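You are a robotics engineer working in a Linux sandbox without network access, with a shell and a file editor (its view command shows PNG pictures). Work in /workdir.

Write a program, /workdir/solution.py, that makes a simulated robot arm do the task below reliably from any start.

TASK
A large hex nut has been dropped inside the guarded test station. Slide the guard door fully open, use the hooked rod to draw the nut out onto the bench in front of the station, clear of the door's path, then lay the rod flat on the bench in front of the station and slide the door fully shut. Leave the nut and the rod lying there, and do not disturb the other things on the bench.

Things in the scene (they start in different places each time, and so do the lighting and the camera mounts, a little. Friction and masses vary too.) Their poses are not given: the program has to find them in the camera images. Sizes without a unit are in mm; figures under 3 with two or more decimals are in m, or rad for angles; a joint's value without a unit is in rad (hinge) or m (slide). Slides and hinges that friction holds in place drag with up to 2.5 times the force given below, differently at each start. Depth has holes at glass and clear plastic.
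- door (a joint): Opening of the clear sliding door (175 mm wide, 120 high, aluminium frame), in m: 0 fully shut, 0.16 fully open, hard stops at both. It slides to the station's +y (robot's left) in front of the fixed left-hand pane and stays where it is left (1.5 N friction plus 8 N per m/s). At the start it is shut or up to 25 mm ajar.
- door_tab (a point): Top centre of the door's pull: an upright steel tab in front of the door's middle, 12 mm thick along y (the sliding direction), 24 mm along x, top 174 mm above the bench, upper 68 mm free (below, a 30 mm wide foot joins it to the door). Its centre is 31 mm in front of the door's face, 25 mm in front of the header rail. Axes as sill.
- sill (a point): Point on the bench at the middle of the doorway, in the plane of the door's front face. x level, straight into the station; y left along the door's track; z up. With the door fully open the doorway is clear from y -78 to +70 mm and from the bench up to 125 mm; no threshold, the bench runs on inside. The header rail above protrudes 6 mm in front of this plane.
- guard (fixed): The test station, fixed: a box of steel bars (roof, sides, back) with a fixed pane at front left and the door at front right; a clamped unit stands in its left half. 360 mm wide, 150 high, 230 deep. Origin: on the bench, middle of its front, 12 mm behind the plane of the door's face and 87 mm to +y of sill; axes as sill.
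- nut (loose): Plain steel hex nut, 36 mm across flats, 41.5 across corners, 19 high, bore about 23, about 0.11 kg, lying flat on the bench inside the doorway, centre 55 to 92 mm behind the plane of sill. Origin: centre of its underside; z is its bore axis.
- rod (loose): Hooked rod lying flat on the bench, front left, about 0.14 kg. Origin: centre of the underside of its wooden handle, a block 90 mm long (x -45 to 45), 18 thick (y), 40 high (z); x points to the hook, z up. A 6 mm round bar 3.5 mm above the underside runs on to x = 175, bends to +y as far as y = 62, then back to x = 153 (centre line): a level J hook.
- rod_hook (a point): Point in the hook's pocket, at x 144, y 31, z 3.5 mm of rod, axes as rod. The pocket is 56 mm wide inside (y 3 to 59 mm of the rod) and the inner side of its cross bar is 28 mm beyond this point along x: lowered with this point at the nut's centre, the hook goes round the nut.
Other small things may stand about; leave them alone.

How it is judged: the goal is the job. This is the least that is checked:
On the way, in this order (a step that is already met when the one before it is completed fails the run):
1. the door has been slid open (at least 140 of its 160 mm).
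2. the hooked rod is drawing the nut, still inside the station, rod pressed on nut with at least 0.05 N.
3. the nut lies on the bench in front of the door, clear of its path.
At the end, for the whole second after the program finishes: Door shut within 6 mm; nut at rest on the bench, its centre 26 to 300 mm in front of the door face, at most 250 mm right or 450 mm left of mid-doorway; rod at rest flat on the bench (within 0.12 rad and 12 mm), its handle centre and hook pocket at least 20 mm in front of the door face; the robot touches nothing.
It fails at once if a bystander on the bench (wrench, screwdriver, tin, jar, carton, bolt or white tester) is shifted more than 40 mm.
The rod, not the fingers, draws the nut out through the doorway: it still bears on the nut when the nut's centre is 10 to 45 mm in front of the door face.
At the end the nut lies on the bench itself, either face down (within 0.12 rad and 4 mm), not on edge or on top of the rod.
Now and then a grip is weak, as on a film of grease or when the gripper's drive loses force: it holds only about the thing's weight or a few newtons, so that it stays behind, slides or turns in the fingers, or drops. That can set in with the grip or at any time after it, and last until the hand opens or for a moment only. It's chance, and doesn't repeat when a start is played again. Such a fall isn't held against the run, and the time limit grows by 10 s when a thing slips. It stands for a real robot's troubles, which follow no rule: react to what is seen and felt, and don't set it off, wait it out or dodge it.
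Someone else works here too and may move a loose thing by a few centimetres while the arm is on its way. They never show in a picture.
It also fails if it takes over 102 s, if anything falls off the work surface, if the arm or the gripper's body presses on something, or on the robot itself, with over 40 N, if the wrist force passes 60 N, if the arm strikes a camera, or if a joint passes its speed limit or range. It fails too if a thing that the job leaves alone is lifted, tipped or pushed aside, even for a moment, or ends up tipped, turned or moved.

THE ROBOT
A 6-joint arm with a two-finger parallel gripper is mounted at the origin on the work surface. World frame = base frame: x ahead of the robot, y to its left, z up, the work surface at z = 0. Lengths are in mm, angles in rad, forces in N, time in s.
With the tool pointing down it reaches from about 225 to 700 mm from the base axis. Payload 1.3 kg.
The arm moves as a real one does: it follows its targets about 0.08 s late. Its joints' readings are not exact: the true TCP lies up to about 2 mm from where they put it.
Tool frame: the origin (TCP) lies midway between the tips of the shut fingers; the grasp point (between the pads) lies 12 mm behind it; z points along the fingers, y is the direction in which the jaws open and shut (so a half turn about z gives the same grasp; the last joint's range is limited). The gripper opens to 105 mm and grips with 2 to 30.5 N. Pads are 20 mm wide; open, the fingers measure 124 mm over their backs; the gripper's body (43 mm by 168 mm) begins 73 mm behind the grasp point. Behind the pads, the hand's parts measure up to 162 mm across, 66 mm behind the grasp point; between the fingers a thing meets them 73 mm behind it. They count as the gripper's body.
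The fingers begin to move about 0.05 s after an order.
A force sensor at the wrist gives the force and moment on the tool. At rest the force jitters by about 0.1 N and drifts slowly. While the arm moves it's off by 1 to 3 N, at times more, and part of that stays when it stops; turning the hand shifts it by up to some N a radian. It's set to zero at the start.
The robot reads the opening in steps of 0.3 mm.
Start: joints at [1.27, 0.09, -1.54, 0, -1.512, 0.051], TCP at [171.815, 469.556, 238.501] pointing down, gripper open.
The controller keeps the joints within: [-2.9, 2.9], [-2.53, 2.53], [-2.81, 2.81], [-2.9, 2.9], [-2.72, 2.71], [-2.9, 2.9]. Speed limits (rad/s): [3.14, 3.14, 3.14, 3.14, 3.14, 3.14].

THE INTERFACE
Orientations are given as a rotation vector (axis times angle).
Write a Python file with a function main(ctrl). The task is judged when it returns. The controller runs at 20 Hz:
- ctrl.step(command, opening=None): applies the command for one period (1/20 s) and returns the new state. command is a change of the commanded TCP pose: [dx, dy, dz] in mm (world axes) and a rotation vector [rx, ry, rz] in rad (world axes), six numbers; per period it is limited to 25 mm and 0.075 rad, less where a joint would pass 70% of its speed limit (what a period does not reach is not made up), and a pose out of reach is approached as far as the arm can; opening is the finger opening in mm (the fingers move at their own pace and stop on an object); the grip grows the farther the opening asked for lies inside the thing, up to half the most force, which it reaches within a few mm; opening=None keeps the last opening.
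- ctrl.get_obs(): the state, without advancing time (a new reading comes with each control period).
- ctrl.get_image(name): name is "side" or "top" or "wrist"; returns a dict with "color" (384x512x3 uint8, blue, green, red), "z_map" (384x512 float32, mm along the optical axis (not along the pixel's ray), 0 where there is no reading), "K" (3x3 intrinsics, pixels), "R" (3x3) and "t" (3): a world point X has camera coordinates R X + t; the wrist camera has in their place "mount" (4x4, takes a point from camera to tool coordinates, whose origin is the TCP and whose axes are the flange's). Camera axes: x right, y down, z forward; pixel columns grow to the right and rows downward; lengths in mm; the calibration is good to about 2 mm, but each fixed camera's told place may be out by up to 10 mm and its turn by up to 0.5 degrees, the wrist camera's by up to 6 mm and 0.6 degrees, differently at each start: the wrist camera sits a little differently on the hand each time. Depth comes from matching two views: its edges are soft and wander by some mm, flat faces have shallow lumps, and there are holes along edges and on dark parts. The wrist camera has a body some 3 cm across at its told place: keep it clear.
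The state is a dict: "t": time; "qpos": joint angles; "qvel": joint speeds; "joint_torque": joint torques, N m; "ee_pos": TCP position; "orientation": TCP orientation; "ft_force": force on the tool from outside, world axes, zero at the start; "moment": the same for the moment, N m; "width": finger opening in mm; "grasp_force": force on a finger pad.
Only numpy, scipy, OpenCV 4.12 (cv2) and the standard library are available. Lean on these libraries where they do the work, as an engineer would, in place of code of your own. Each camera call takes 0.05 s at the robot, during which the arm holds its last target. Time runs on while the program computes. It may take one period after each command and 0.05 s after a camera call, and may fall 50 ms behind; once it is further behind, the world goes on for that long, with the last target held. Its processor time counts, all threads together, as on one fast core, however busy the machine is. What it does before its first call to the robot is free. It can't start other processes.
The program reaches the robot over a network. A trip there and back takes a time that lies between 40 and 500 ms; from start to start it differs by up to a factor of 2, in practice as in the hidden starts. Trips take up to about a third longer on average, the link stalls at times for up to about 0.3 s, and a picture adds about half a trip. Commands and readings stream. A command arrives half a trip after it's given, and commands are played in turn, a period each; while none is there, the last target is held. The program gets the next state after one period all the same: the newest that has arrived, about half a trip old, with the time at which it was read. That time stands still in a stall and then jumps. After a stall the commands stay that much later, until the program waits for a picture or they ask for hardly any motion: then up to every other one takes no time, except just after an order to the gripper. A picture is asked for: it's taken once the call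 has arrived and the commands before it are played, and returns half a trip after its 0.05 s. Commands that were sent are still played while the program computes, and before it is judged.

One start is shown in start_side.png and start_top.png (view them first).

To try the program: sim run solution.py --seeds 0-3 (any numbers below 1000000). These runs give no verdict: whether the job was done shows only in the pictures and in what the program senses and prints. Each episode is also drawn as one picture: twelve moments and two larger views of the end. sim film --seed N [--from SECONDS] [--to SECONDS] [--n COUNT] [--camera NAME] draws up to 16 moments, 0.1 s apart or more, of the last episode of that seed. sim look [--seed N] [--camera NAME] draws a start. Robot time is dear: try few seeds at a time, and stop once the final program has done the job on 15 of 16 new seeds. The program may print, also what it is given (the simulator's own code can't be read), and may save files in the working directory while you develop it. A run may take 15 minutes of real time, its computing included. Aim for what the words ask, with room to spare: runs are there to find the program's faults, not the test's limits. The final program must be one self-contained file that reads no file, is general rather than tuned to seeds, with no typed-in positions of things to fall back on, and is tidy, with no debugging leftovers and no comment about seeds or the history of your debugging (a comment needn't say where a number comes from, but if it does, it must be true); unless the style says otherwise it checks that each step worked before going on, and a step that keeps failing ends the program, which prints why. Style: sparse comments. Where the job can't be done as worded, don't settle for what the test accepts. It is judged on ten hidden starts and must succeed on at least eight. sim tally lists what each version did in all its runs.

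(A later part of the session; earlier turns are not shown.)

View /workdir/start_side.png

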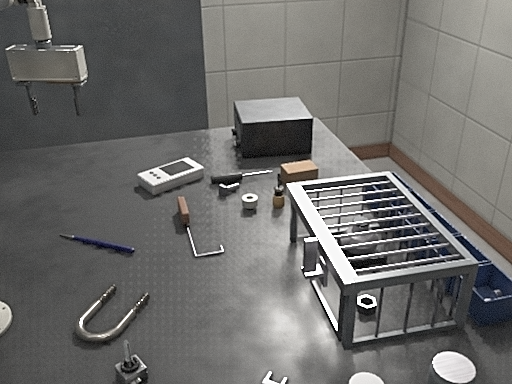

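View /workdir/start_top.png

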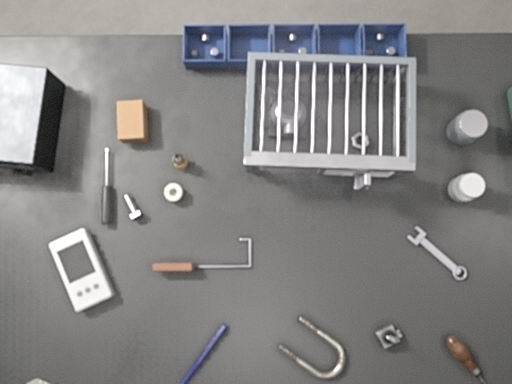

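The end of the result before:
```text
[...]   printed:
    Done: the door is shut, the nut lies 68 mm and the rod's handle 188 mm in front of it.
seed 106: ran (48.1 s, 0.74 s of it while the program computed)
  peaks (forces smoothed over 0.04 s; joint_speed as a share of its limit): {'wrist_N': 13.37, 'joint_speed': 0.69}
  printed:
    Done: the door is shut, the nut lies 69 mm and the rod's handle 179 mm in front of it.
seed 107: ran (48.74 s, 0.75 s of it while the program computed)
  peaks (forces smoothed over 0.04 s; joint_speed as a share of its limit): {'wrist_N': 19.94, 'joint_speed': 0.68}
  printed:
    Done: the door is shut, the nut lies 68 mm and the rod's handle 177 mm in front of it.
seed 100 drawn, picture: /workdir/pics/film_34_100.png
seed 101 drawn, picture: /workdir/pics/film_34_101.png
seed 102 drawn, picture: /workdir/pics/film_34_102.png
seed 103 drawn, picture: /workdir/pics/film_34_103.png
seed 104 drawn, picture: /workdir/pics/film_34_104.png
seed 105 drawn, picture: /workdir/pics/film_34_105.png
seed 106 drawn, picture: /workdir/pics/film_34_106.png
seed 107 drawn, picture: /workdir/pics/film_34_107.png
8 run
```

```bash
cd /workdir; sim run solution.py --seeds 108-115; cat > ends.py <<'E'
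import cv2,glob,numpy as np,sys
I=[]
for s in range(int(sys.argv[1]),int(sys.argv[1])+8):
    f=cv2.imread(sorted(glob.glob(f'pics/film_*_{s}.png'))[-1])
    a=cv2.resize(f[:225,:300],(400,300));b=cv2.resize(f[450:675,900:],(400,300));c=cv2.resize(f[675:,600:],(400,300));w=cv2.resize(f[675:,:600],(400,300))
    r=np.hstack([a,b,w,c]);cv2.putText(r,str(s),(150,30),0,1,(0,255,255),2);I.append(r)
cv2.imwrite(sys.argv[2],np.vstack(I))
E
python3 ends.py 100 e1.png; python3 ends.py 108 e2.png
```

View /workdir/e1.png

View /workdir/e2.png

```text
seed 108: ran (46.8 s, 0.78 s of it while the program computed)
  peaks (forces smoothed over 0.04 s; joint_speed as a share of its limit): {'wrist_N': 12.98, 'joint_speed': 0.68}; upsets: ['rod was moved 27 mm at 2.0 s']
  printed:
    Done: the door is shut, the nut lies 69 mm and the rod's handle 190 mm in front of it.
seed 109: ran (48.53 s, 0.67 s of it while the program computed)
  peaks (forces smoothed over 0.04 s; joint_speed as a share of its limit): {'wrist_N': 13.54, 'joint_speed': 0.59}
  printed:
    Done: the door is shut, the nut lies 68 mm and the rod's handle 190 mm in front of it.
seed 110: ran (47.84 s, 0.65 s of it while the program computed)
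  peaks (forces smoothed over 0.04 s; joint_speed as a share of its limit): {'wrist_N': 15.77, 'joint_speed': 0.68}
  printed:
    Done: the door is shut, the nut lies 68 mm and the rod's handle 199 mm in front of it.
seed 111: ran (46.93 s, 0.55 s of it while the program computed)
  peaks (forces smoothed over 0.04 s; joint_speed as a share of its limit): {'wrist_N': 17.24, 'joint_speed': 0.7}
  printed:
    Done: the door is shut, the nut lies 69 mm and the rod's handle 178 mm in front of it.
seed 112: ran (46.07 s, 0.63 s of it while the program computed)
  peaks (forces smoothed over 0.04 s; joint_speed as a share of its limit): {'wrist_N': 15.12, 'joint_speed': 0.56}
  printed:
    Done: the door is shut, the nut lies 69 mm and the rod's handle 189 mm in front of it.
seed 113: ran (47.14 s, 0.59 s of it while the program computed)
  peaks (forces smoothed over 0.04 s; joint_speed as a share of its limit): {'wrist_N': 14.65, 'joint_speed': 0.69}
  printed:
    Done: the door is shut, the nut lies 69 mm and the rod's handle 189 mm in front of it.
seed 114: ran (49.33 s, 0.64 s of it while the program computed)
  peaks (forces smoothed over 0.04 s; joint_speed as a share of its limit): {'wrist_N': 13.3, 'joint_speed': 0.69}
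  printed:
    Done: the door is shut, the nut lies 69 mm and the rod's handle 199 mm in front of it.
seed 115: ran (48.39 s, 0.72 s of it while the program computed)
  peaks (forces smoothed over 0.04 s; joint_speed as a share of its limit): {'wrist_N': 13.56, 'joint_speed': 0.68}
  printed:
    Done: the door is shut, the nut lies 68 mm and the rod's handle 190 mm in front of it.
seed 108 drawn, picture: /workdir/pics/film_42_108.png
seed 109 drawn, picture: /workdir/pics/film_42_109.png
seed 110 drawn, picture: /workdir/pics/film_42_110.png
seed 111 drawn, picture: /workdir/pics/film_42_111.png
seed 112 drawn, picture: /workdir/pics/film_42_112.png
seed 113 drawn, picture: /workdir/pics/film_42_113.png
seed 114 drawn, picture: /workdir/pics/film_42_114.png
seed 115 drawn, picture: /workdir/pics/film_42_115.png
8 run
```

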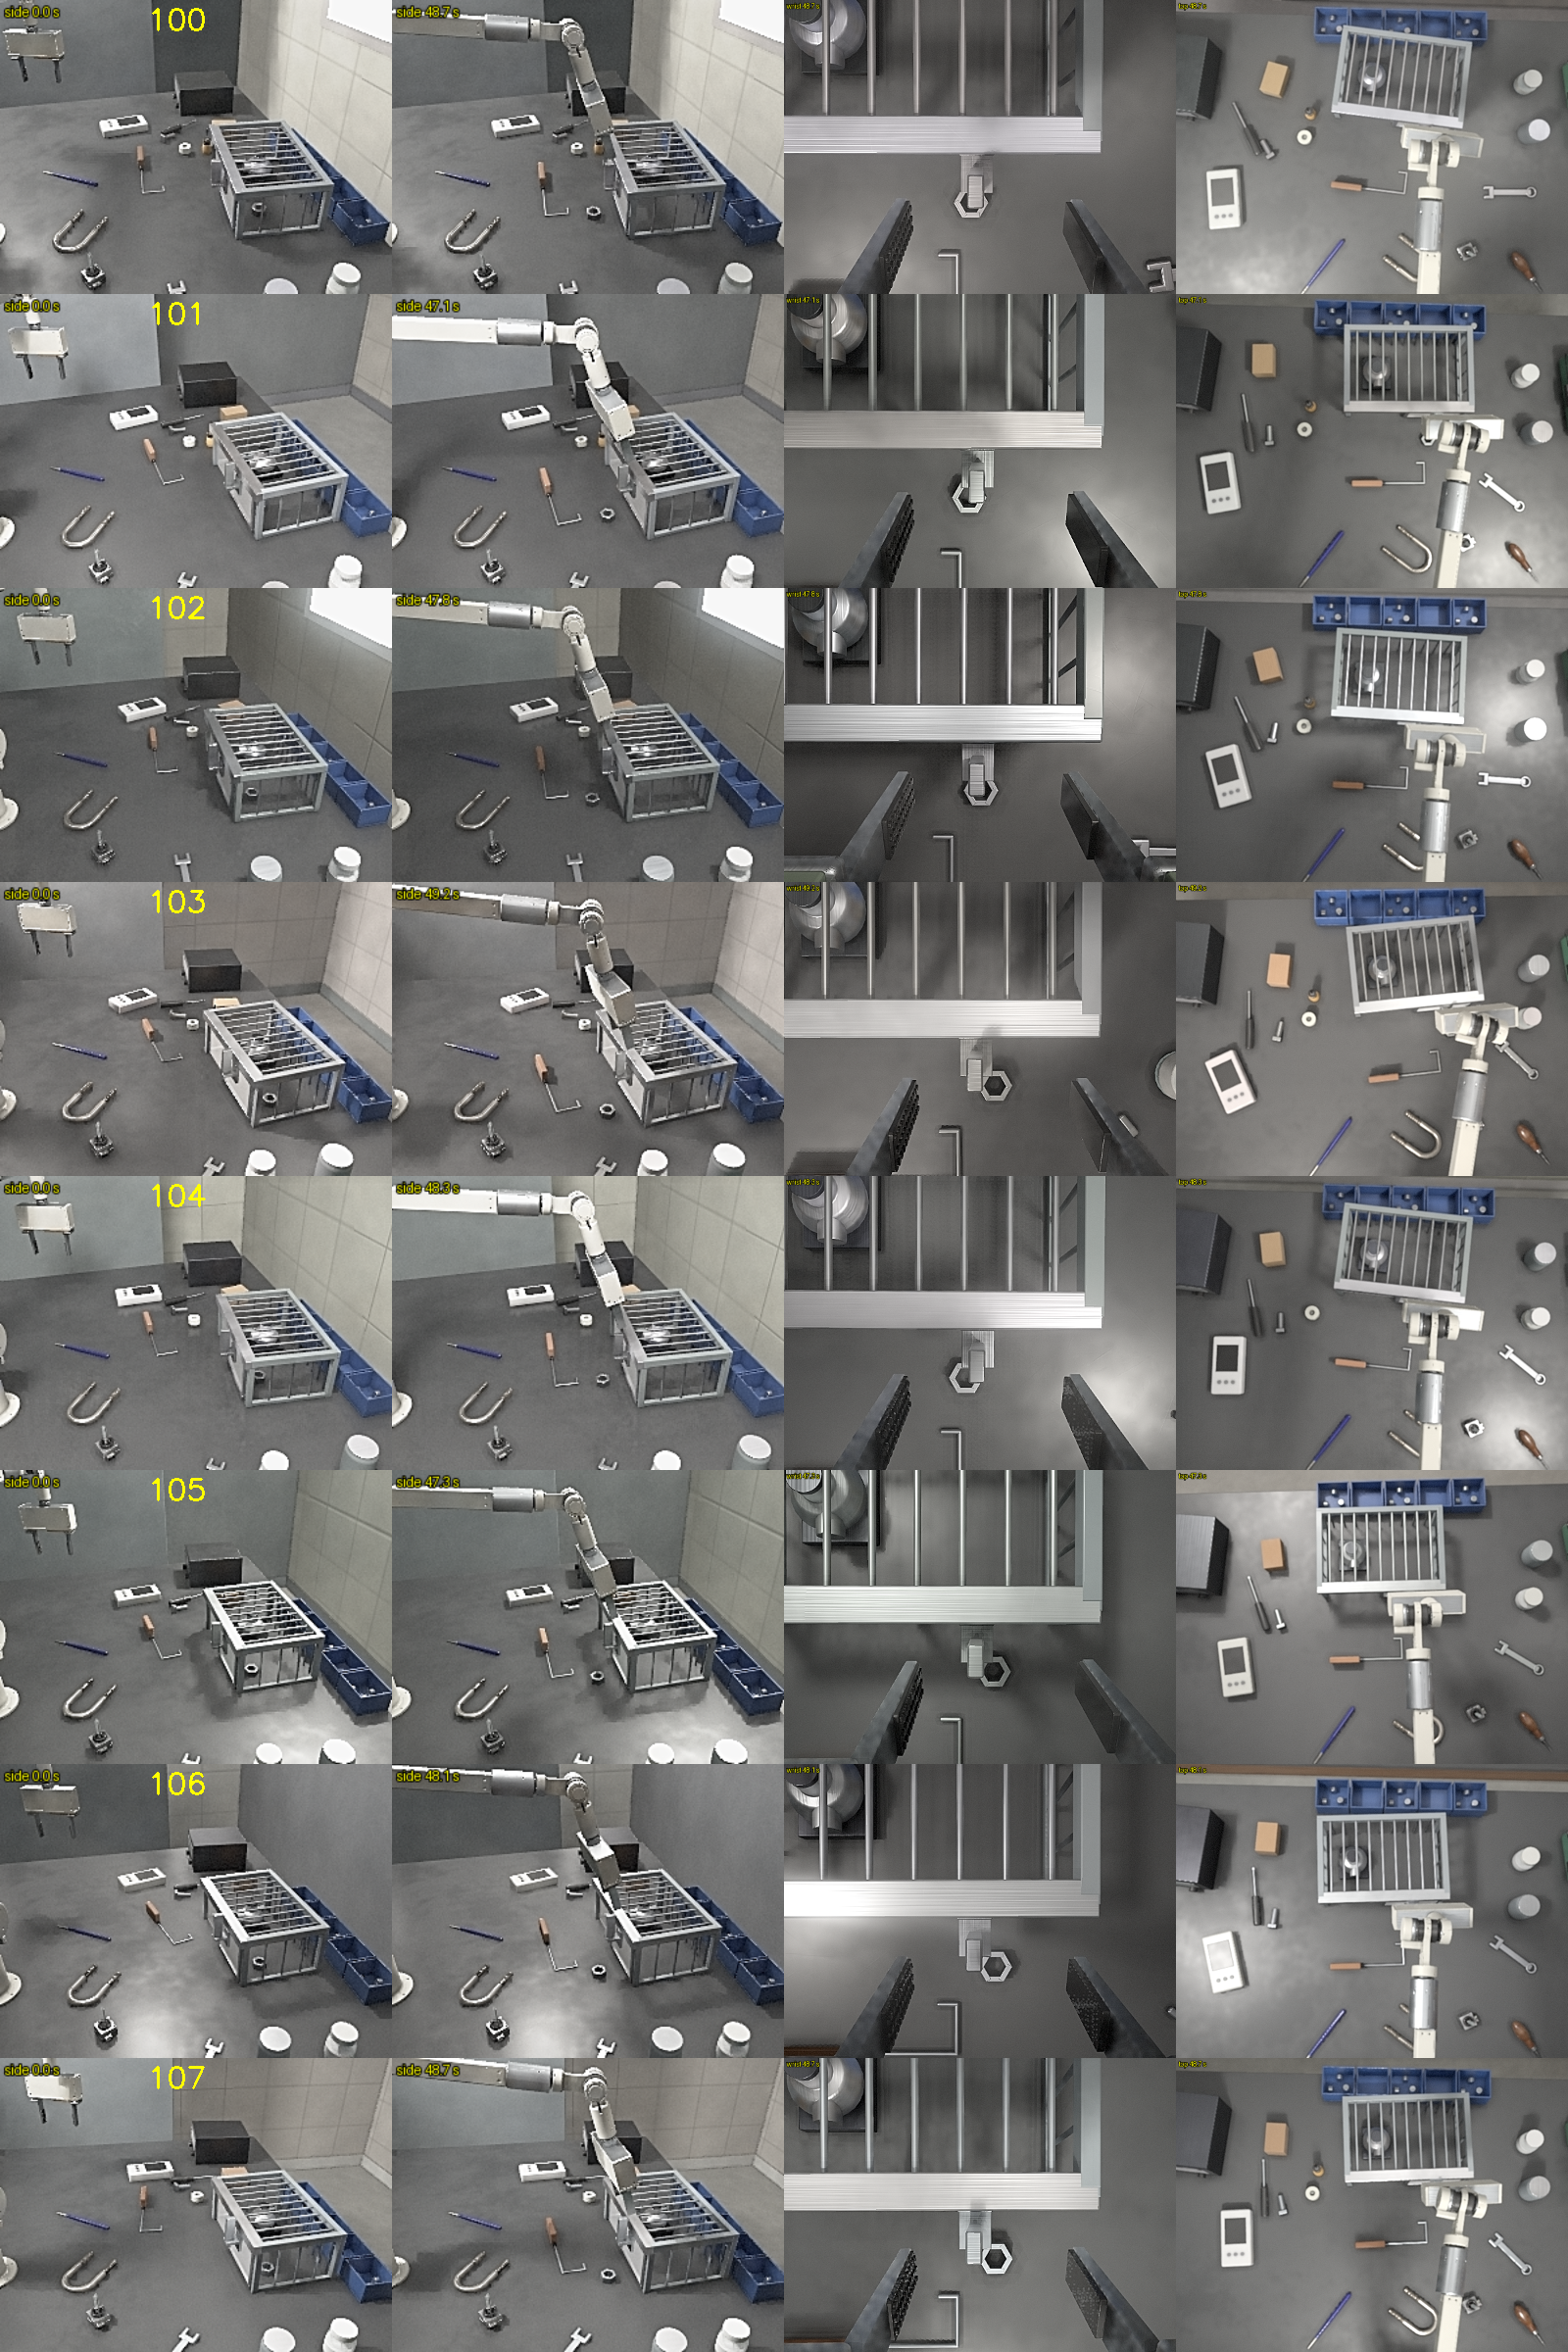

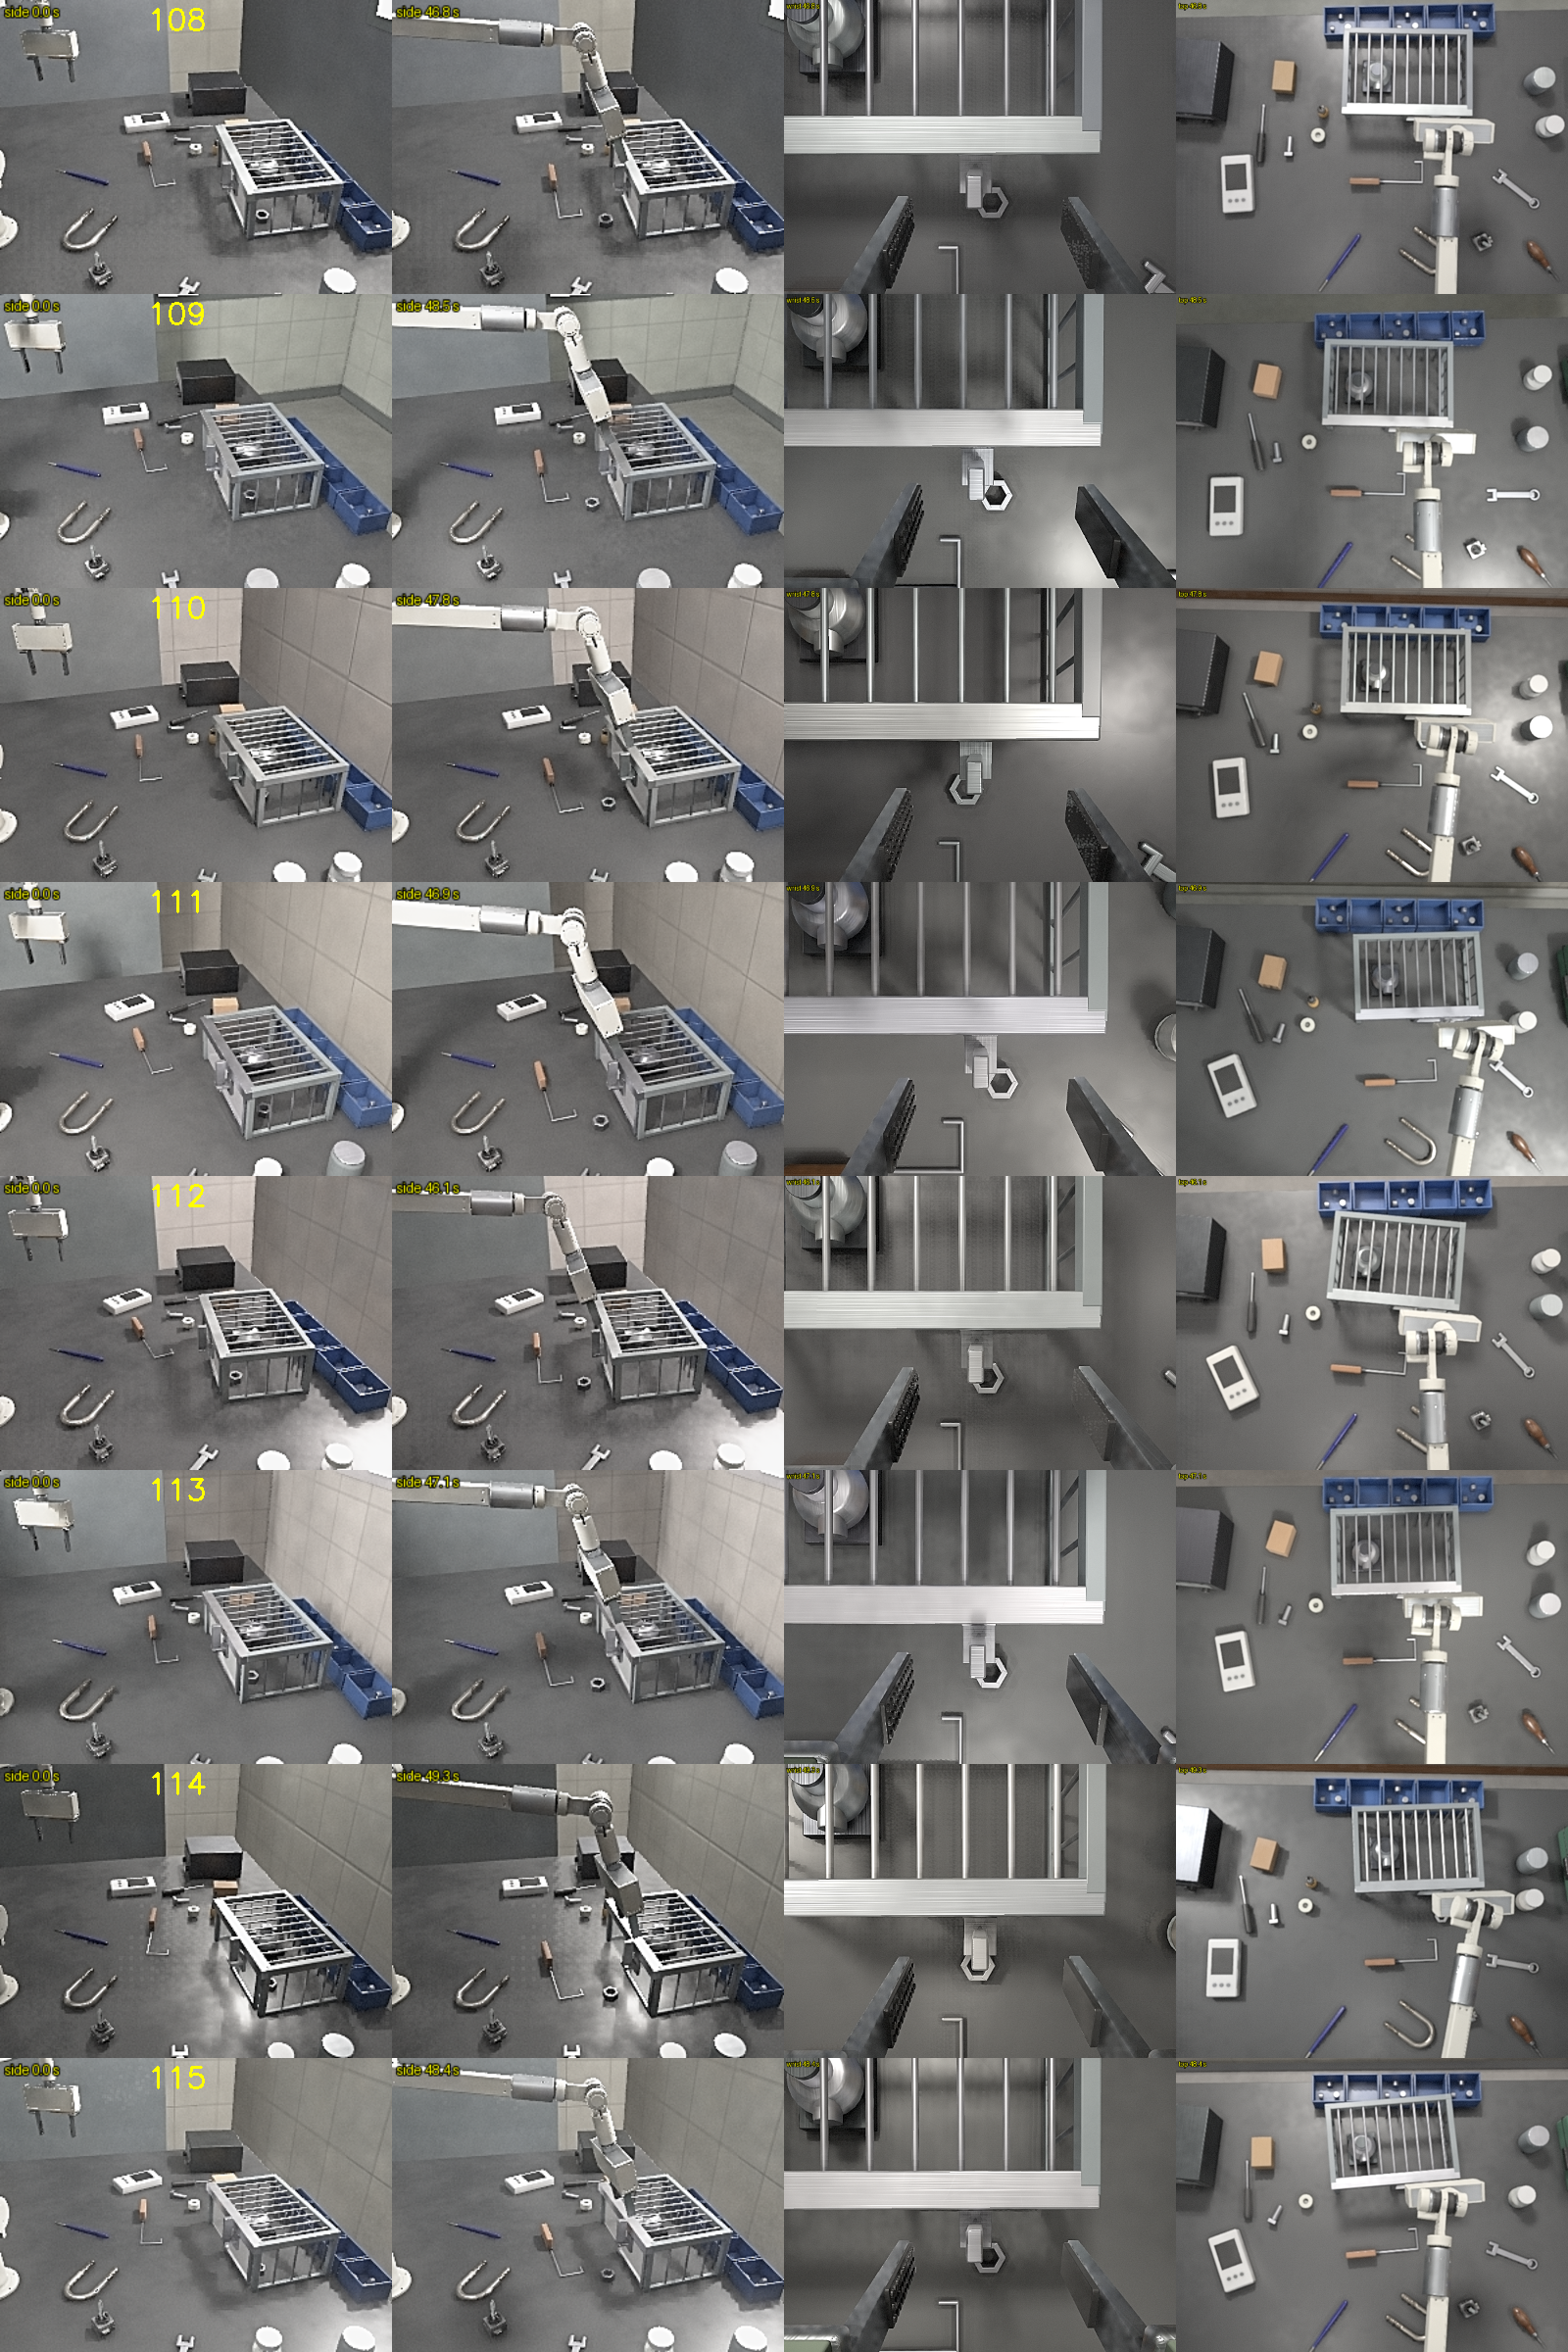

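```bash
cd /workdir; sim tally; grep -nE 'DBG|seed|open\(|pickle' solution.py; wc -l solution.py; mkdir -p scratch; mv an.py cap.py chk.py clut.py dbg.py dev.py ends.py ex1.py ik.py inj*.py kin.py off*.py sheet.py t_*.py tail.py viz.py o*.txt m.png e1.png e2.png d scratch/; ls
```

```text
versions 1-6: 15 runs
version 7, t_b.py: 1 runs, on seeds 6; peak wrist force 18 N, highest fall 38 mm, largest shift of a thing to be left alone 0 mm
version 8, t_c.py: 1 runs, on seeds 9; peak wrist force 52 N, highest fall 3 mm, largest shift of a thing to be left alone 0 mm
version 9, t_d.py: 1 runs, on seeds 11; peak wrist force 15 N, highest fall 0 mm, largest shift of a thing to be left alone 0 mm
version 10, t_a.py: 1 runs, on seeds 9; peak wrist force 14 N, highest fall 0 mm, largest shift of a thing to be left alone 0 mm
version 11, t_b.py: 1 runs, on seeds 4; peak wrist force 17 N, highest fall 0 mm, largest shift of a thing to be left alone 0 mm
version 12, t_c.py: 1 runs, on seeds 3; peak wrist force 16 N, highest fall 0 mm, largest shift of a thing to be left alone 0 mm
version 13, t_d.py: 1 runs, on seeds 5; peak wrist force 14 N, highest fall 0 mm, largest shift of a thing to be left alone 0 mm
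version 14, t_a.py: 1 runs, on seeds 9; peak wrist force 14 N, highest fall 2 mm, largest shift of a thing to be left alone 0 mm
version 15, t_b.py: 1 runs, on seeds 4; peak wrist force 18 N, highest fall 0 mm, largest shift of a thing to be left alone 0 mm
version 16, t_c.py: 1 runs, on seeds 3; peak wrist force 16 N, highest fall 31 mm, largest shift of a thing to be left alone 0 mm
version 17, t_e.py: 1 runs, on seeds 11; peak wrist force 16 N, highest fall 0 mm, largest shift of a thing to be left alone 0 mm
version 18, solution.py as it stands: 16 runs, on seeds 100-115; peak wrist force 22 N, highest fall 0 mm, largest shift of a thing to be left alone 0 mm
757 solution.py
pics
scratch
solution.py
start_side.png
start_top.png
```

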